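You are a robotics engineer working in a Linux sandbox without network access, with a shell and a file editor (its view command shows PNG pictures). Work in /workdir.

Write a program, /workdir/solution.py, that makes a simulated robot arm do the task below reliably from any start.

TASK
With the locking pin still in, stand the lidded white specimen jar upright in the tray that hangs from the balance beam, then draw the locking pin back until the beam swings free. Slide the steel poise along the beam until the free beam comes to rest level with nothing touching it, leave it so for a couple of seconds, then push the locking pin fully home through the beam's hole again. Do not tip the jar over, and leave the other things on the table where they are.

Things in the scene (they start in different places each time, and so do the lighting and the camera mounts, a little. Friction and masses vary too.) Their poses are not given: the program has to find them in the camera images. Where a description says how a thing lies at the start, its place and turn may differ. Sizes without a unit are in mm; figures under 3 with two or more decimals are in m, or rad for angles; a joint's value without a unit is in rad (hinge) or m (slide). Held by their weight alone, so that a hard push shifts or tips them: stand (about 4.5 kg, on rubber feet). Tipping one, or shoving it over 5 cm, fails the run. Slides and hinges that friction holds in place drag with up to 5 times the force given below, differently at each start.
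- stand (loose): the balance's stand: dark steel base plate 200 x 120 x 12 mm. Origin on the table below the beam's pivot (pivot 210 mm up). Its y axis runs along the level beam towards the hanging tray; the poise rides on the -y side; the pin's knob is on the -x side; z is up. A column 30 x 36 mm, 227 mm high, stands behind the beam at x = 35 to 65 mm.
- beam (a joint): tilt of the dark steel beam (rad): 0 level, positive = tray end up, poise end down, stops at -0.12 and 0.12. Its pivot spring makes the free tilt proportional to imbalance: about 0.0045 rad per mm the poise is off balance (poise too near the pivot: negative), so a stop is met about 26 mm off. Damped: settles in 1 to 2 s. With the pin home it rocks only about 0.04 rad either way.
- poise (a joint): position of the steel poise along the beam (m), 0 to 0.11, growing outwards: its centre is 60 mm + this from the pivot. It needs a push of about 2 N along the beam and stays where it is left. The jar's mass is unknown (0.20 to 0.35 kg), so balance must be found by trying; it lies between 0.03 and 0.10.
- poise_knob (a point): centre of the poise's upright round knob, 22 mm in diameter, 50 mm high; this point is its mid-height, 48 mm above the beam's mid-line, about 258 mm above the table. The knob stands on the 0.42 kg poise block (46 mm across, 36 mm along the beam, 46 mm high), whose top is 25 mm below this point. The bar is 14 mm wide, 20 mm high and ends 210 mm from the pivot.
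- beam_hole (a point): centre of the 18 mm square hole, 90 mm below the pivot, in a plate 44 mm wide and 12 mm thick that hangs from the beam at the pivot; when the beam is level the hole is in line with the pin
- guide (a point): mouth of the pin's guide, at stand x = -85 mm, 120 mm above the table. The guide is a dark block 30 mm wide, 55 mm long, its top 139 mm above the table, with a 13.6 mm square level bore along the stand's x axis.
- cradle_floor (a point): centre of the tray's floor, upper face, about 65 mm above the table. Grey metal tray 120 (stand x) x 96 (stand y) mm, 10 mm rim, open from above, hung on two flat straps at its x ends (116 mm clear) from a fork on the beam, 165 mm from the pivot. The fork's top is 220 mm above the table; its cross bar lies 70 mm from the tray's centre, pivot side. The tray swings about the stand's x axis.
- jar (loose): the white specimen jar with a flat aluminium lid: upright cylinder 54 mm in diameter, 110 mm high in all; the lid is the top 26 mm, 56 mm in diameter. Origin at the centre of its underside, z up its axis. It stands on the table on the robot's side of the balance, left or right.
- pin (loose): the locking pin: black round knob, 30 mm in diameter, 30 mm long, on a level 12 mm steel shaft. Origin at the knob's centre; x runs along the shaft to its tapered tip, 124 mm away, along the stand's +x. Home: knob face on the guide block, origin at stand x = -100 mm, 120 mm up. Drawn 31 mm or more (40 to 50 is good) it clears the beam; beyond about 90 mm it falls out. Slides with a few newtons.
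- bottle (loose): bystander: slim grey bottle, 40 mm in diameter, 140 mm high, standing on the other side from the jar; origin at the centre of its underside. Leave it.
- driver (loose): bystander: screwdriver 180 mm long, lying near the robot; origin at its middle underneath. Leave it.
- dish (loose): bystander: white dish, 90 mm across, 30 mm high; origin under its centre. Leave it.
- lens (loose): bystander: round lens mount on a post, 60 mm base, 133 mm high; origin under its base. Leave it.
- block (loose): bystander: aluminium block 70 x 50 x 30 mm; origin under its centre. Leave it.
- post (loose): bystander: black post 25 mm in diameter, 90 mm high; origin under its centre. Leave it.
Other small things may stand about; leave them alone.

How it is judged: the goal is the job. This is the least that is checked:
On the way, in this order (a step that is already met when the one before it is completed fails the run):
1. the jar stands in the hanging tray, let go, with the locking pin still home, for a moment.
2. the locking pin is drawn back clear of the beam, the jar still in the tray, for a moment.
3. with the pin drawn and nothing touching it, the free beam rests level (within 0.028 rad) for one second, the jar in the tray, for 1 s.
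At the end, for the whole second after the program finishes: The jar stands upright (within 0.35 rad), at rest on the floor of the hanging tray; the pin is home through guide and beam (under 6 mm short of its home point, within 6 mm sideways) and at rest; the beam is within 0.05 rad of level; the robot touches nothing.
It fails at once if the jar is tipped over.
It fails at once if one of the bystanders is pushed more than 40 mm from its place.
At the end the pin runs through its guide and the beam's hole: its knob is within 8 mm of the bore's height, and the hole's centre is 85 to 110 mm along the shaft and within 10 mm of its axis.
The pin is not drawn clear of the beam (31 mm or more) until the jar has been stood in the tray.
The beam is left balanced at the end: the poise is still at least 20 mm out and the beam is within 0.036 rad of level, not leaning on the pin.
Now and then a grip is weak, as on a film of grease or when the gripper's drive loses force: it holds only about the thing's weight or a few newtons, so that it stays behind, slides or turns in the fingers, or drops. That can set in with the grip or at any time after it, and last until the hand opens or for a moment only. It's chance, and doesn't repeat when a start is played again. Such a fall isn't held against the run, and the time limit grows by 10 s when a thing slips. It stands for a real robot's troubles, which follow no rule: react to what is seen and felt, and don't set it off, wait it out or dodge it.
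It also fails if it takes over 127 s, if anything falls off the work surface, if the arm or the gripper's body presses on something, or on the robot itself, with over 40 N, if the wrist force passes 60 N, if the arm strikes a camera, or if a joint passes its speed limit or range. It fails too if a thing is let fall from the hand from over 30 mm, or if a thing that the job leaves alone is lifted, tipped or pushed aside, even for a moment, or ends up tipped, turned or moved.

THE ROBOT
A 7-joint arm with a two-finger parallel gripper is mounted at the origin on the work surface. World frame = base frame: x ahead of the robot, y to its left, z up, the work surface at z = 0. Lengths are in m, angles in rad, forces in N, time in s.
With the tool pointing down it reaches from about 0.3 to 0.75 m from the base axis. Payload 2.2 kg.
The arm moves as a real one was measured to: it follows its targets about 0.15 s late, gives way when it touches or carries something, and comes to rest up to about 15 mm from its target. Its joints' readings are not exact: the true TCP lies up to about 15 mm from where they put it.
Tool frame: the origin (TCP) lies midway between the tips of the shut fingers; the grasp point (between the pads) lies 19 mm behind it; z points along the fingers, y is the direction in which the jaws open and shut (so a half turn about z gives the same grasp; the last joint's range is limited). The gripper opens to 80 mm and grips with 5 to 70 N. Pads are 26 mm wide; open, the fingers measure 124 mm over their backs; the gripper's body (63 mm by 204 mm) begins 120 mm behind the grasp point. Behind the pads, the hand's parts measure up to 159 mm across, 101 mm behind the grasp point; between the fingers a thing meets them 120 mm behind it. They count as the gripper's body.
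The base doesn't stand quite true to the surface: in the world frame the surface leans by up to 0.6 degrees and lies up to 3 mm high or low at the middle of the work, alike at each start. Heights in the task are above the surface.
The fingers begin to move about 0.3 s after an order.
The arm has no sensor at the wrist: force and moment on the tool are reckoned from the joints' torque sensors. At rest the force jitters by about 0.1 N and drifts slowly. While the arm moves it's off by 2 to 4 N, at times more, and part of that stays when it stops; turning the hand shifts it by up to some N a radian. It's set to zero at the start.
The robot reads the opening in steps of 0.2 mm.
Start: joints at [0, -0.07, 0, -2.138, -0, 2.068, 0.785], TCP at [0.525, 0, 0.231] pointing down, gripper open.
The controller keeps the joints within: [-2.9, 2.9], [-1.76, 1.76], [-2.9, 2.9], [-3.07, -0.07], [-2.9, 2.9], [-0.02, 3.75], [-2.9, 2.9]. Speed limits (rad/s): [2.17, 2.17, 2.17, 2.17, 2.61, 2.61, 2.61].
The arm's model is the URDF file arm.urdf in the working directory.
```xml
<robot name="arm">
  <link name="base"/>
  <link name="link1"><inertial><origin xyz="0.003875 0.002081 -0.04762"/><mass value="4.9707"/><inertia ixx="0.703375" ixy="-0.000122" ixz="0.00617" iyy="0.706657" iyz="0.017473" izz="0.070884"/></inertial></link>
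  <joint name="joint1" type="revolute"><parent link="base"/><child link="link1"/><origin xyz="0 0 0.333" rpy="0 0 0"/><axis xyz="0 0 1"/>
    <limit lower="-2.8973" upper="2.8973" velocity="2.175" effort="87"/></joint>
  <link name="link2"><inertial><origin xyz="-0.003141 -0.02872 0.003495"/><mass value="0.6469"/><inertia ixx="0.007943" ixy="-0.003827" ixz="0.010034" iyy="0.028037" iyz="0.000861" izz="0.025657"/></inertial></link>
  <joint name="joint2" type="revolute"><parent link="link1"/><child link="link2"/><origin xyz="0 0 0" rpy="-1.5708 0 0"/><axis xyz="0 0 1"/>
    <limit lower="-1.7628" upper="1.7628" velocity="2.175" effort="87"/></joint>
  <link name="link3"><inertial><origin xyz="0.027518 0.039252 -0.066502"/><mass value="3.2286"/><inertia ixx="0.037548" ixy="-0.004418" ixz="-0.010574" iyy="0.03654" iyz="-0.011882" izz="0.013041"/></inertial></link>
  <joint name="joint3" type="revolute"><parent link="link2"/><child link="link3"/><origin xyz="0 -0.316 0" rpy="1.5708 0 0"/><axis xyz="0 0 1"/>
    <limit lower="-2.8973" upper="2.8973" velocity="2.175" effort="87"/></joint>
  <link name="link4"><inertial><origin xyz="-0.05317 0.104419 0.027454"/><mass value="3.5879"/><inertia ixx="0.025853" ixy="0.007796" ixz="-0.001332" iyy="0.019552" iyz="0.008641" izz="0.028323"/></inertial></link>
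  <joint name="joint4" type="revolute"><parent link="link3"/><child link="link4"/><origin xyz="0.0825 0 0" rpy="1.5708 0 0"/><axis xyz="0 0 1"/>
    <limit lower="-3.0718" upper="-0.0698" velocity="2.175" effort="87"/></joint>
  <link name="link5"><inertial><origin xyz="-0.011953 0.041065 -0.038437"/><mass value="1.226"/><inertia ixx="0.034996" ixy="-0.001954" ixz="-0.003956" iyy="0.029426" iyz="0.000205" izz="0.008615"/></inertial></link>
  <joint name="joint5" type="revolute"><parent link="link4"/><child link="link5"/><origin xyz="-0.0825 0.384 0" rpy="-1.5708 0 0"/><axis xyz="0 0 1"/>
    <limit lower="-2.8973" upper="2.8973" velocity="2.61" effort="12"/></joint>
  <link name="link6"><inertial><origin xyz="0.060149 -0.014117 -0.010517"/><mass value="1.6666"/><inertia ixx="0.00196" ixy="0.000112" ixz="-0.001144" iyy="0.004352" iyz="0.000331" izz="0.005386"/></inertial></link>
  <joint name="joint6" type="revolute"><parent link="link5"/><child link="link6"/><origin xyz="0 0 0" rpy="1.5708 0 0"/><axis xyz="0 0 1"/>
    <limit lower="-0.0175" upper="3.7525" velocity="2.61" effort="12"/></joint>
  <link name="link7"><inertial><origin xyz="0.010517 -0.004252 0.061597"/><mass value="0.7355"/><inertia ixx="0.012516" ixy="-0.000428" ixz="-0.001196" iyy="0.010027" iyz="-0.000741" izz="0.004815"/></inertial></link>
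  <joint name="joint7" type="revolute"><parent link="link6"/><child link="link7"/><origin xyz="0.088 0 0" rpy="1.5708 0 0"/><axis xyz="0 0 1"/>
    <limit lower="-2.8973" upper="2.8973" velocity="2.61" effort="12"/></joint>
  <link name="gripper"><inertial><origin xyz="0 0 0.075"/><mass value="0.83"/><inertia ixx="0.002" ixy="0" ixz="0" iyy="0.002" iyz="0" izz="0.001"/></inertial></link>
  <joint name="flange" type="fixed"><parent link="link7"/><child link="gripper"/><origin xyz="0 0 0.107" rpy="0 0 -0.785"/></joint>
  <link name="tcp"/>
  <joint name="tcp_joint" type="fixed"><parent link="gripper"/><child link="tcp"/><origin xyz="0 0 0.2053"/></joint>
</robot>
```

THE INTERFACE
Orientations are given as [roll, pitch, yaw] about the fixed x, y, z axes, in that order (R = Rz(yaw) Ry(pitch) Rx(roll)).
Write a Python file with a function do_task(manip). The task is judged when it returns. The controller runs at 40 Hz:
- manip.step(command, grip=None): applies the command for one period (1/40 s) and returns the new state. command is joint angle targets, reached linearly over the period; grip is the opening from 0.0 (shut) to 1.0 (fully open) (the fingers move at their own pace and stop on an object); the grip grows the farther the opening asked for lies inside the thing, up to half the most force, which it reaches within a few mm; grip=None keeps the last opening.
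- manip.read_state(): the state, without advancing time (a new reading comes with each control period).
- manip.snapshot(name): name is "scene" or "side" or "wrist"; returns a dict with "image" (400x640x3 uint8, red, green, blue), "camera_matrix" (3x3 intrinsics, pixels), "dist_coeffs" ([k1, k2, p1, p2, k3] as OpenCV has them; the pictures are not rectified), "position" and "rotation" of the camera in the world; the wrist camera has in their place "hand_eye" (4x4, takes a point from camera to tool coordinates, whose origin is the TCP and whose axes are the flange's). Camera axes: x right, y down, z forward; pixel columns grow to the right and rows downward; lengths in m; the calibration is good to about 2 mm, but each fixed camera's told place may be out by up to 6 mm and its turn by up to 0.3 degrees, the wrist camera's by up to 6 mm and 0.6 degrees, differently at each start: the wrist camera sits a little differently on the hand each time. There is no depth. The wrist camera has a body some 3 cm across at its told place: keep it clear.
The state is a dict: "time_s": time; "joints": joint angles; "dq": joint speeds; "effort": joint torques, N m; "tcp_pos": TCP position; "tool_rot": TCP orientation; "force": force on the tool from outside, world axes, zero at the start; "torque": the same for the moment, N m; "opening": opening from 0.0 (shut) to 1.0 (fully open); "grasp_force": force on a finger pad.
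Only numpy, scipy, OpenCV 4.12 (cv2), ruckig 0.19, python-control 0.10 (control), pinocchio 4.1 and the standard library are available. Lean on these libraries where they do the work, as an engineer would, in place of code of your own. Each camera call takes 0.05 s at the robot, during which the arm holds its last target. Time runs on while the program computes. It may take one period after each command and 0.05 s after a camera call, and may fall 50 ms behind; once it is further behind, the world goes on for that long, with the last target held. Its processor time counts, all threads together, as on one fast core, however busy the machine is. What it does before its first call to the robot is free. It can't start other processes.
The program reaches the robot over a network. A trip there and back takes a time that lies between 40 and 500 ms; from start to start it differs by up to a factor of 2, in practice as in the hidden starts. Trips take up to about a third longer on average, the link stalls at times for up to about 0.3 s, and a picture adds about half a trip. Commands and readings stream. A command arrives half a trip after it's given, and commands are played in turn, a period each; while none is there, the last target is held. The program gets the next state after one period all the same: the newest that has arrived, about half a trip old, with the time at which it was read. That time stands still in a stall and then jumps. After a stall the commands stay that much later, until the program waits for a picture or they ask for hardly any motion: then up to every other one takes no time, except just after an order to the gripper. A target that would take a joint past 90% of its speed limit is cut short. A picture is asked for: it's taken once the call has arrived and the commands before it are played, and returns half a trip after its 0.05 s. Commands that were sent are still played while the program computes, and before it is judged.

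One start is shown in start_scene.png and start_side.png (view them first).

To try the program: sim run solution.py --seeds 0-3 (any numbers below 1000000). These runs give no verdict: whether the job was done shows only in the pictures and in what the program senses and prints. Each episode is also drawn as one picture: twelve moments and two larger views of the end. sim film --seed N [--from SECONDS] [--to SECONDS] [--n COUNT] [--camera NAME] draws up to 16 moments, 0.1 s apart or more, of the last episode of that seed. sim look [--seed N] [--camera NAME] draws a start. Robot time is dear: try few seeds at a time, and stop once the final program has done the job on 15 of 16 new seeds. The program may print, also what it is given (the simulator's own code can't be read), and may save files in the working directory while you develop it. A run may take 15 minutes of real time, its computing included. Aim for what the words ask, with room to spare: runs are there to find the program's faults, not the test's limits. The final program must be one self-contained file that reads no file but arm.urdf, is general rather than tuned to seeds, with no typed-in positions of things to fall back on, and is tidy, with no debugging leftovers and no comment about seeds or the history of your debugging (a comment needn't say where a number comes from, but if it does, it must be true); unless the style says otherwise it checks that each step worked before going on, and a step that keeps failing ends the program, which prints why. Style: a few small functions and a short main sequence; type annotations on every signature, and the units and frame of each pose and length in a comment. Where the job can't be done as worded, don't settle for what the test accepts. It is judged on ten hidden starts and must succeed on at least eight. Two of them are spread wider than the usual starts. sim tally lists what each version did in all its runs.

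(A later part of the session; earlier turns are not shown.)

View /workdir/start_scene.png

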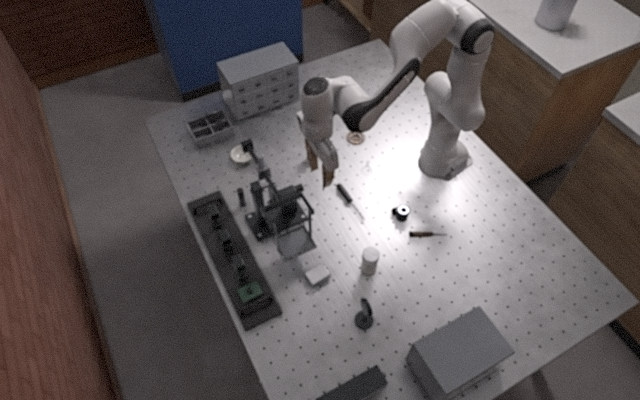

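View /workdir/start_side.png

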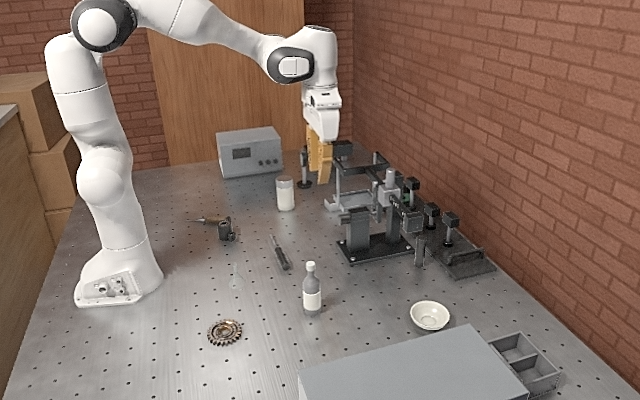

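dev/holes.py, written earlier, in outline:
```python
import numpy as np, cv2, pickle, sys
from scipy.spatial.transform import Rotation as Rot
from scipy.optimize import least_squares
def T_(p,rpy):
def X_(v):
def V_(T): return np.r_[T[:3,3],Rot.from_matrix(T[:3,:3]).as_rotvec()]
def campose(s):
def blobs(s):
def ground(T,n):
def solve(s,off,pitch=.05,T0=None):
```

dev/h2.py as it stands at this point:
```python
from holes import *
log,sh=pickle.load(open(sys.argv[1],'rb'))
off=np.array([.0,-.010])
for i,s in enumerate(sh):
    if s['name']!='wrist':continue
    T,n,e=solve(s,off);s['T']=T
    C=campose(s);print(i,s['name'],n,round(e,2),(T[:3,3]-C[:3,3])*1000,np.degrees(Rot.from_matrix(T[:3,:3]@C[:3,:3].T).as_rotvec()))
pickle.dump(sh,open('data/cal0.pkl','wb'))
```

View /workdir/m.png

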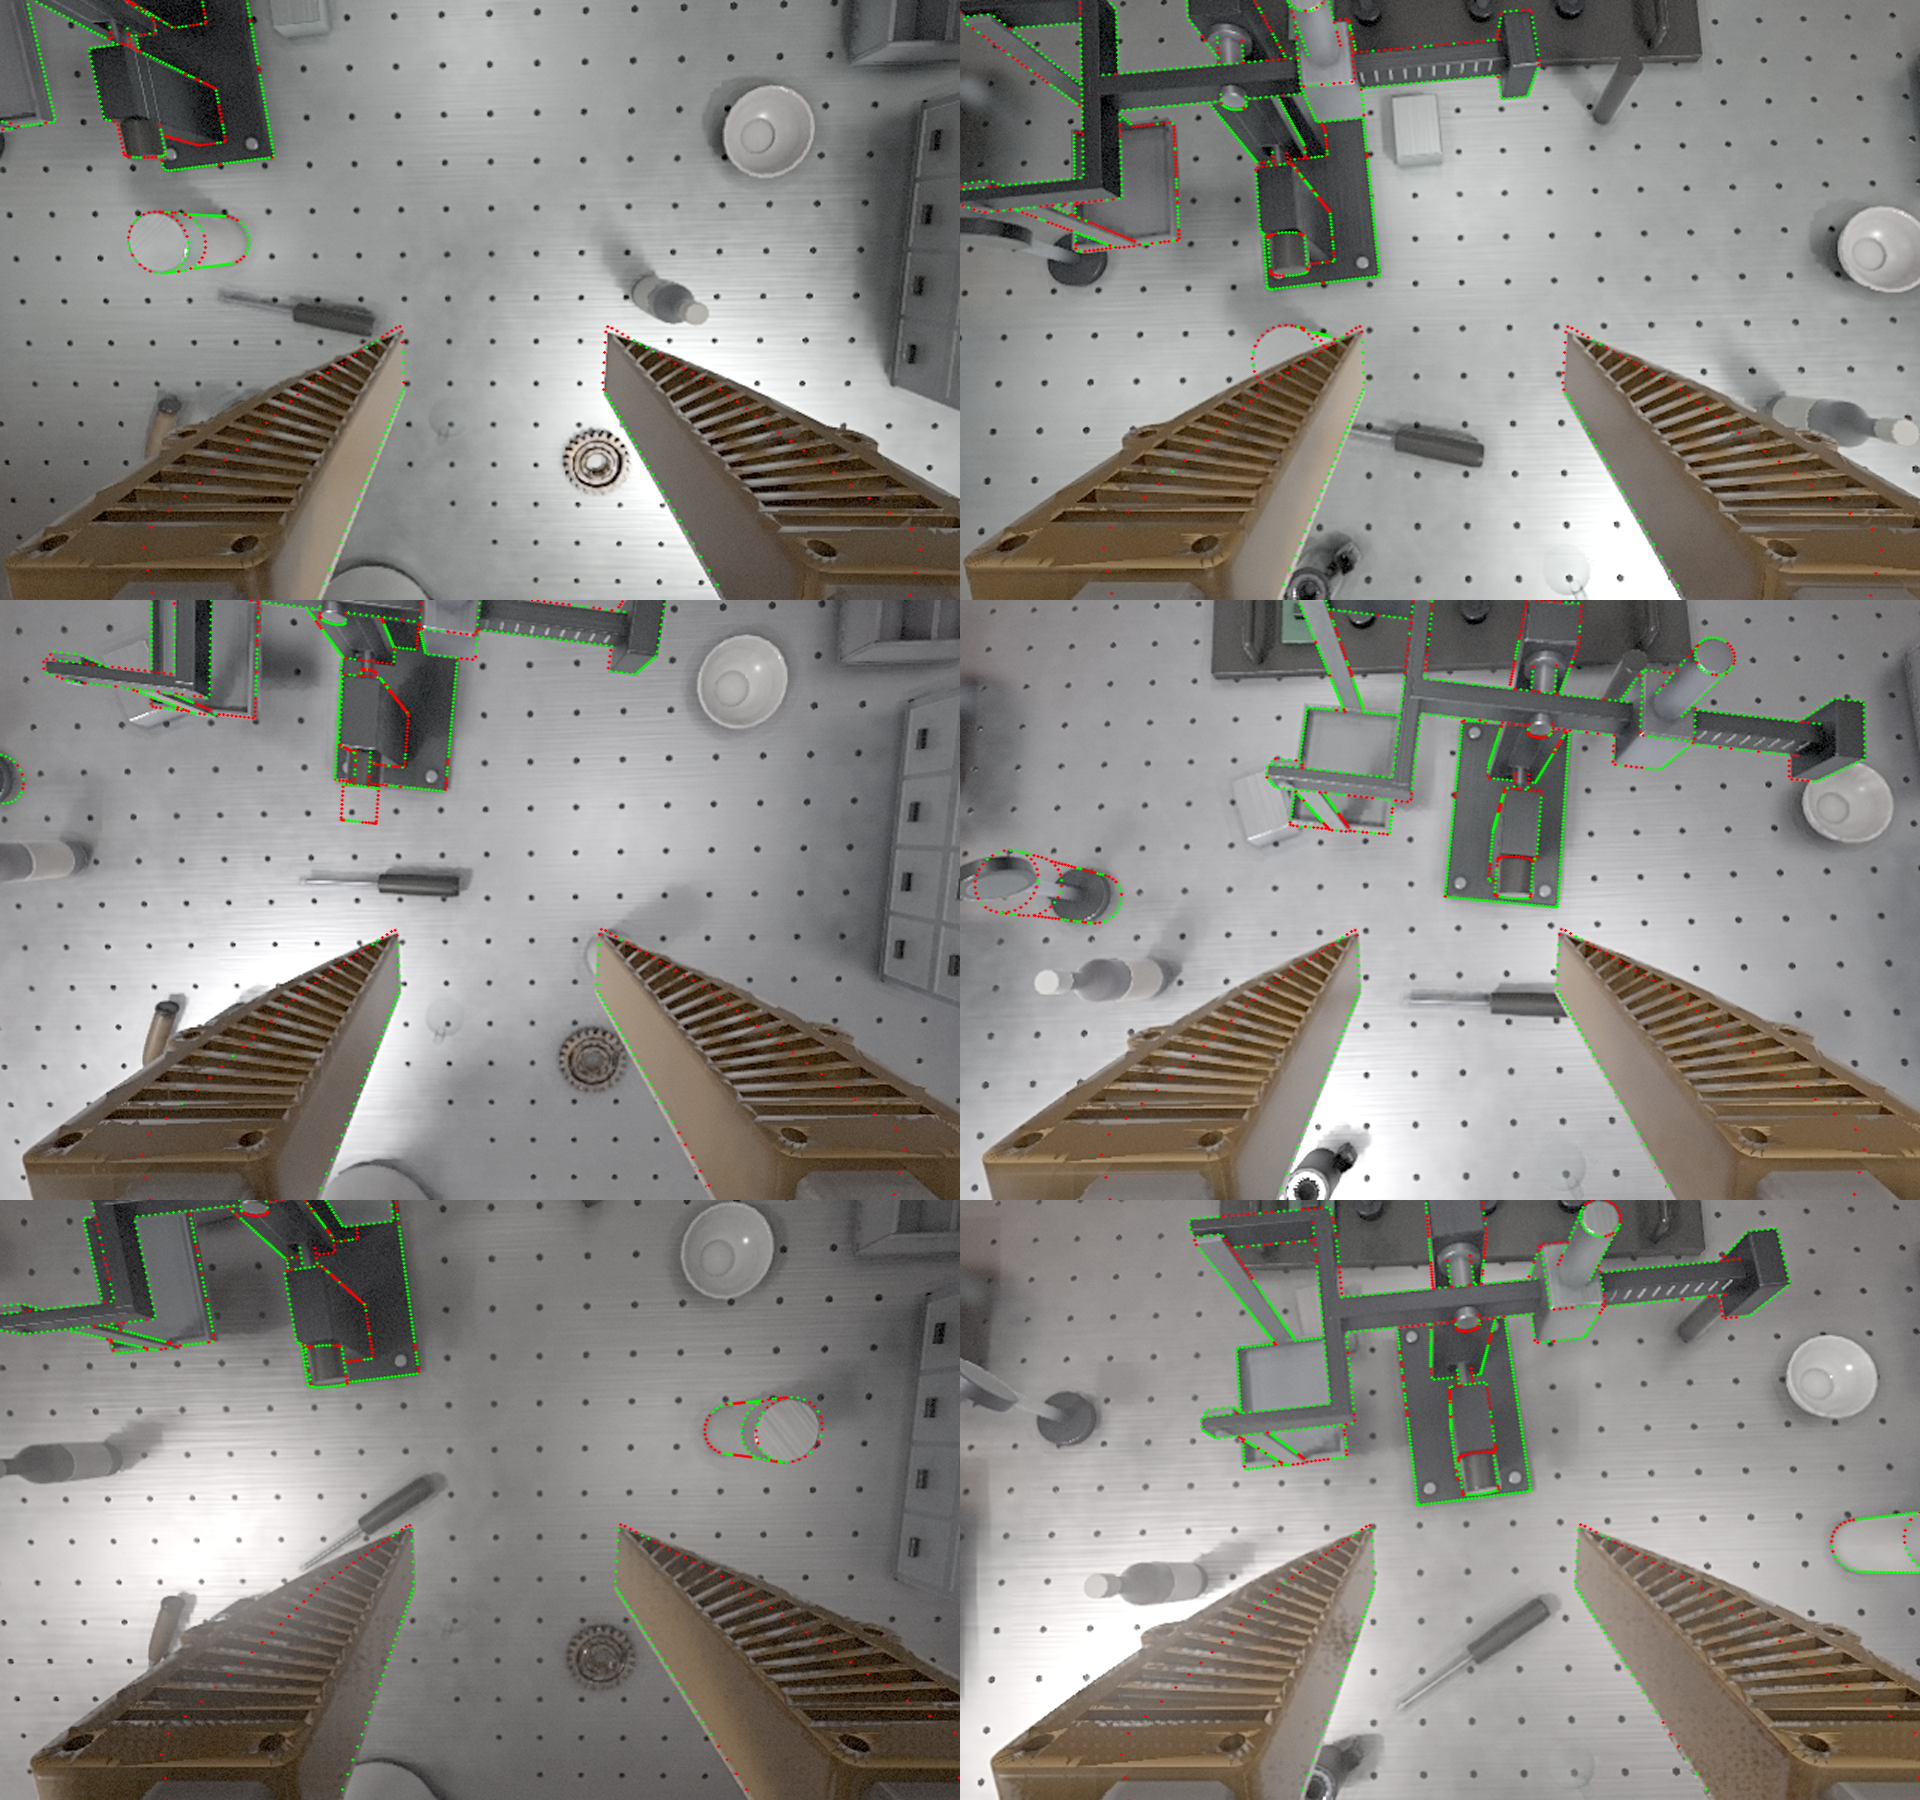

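```bash
cd /workdir; cat > dev/f2.py <<'E'
from holes import *
import matplotlib;matplotlib.use('Agg');import matplotlib.pyplot as plt
sh=pickle.load(open('data/cal0.pkl','rb'))
H=sh[0]['hand_eye']@X_(np.array([-0.0025,-0.0026,-0.001,0.0019,0.0063,0.0065]))
f,ax=plt.subplots(2,1,figsize=(18,16))
for a,x in zip(ax,(.013,-.013)):
    s=sh[8];ys=np.arange(-.095,.095,.0001);zs=np.arange(.005,-.125,-.0001);Y,Z=np.meshgrid(ys,zs)
    p=(np.dstack([Y*0+x,Y,Z])-H[:3,3])@H[:3,:3];n=p[...,:2]/p[...,2:];n*=1+s['dist_coeffs'][0]*(n**2).sum(-1,keepdims=True);u=(n*s['camera_matrix'][0,0]+s['camera_matrix'][:2,2]).astype(np.float32)
    a.imshow(cv2.remap(s['image'],u,None,cv2.INTER_CUBIC),extent=[-95,95,-125,5],aspect='auto');a.set_xticks(range(-95,96,5));a.set_yticks(range(-125,6,10));a.grid(alpha=.5)
plt.tight_layout();plt.savefig('m.png',dpi=100)
E
python dev/f2.py
```

View /workdir/m.png

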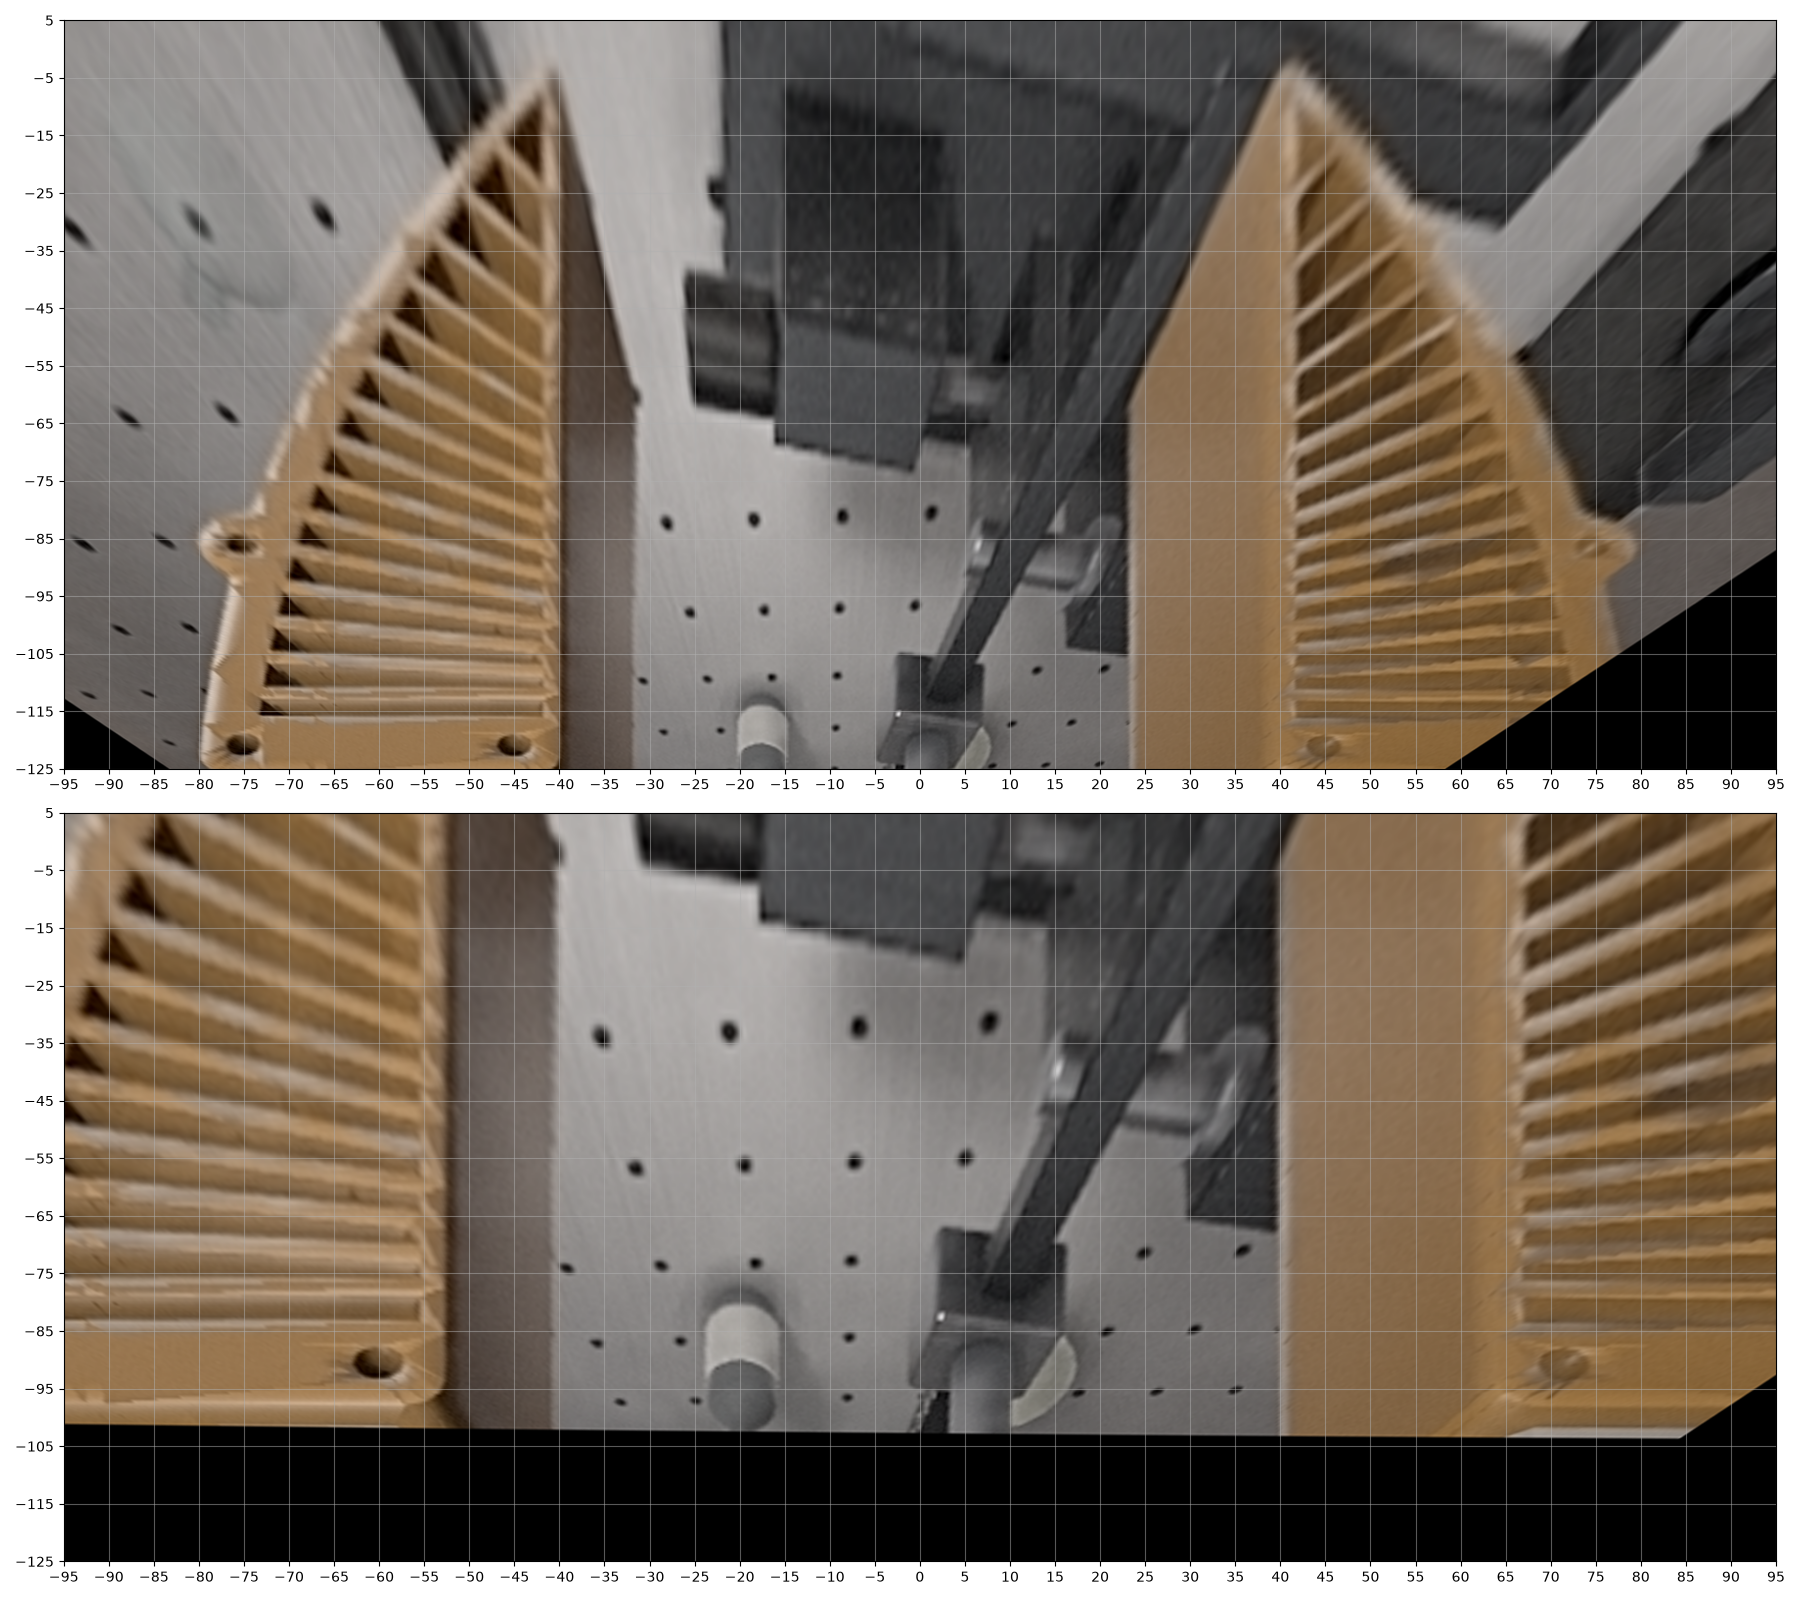

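```bash
cd /workdir; export OMP_NUM_THREADS=1 OPENBLAS_NUM_THREADS=1; python -m cProfile -s tottime dev/off.py | grep -A22 "Ordered by"
```

```text
   Ordered by: internal time

   ncalls  tottime  percall  cumtime  percall filename:lineno(function)
    24969    4.987    0.000    6.721    0.000 solution.py:216(project)
   104271    3.389    0.000    3.389    0.000 {method 'reduce' of 'numpy.ufunc' objects}
    24966    3.304    0.000    5.172    0.000 solution.py:269(placed)
     1620    2.644    0.002    5.288    0.003 solution.py:243(visible_edges)
     5535    2.209    0.000    2.209    0.000 {remap}
   247656    2.085    0.000    2.085    0.000 solution.py:233(apply)
     5508    1.775    0.000    4.901    0.001 solution.py:287(contrast)
     5364    1.624    0.000   16.966    0.003 solution.py:299(support)
      135    1.620    0.012    1.620    0.012 {matchTemplate}
    41070    0.953    0.000    1.873    0.000 _linalg.py:557(inv)
    83544    0.916    0.000    1.485    0.000 solution.py:43(transform)
      141    0.764    0.005    0.776    0.006 _shape_base_impl.py:676(dstack)
     8565    0.603    0.000    2.972    0.000 solution.py:342(poses)
     8565    0.460    0.000    3.976    0.000 solution.py:362(frames)
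    92865    0.457    0.000    0.633    0.000 _twodim_base_impl.py:176(eye)
     5508    0.413    0.000    4.885    0.001 solution.py:278(outline)
     5508    0.395    0.000    0.538    0.000 _arraysetops_impl.py:908(_in1d)
    67/63    0.379    0.006    0.394    0.006 {built-in method _imp.create_dynamic}
       42    0.370    0.009    5.288    0.126 solution.py:380(fit)
      297    0.361    0.001    0.361    0.001 {GaussianBlur}
```

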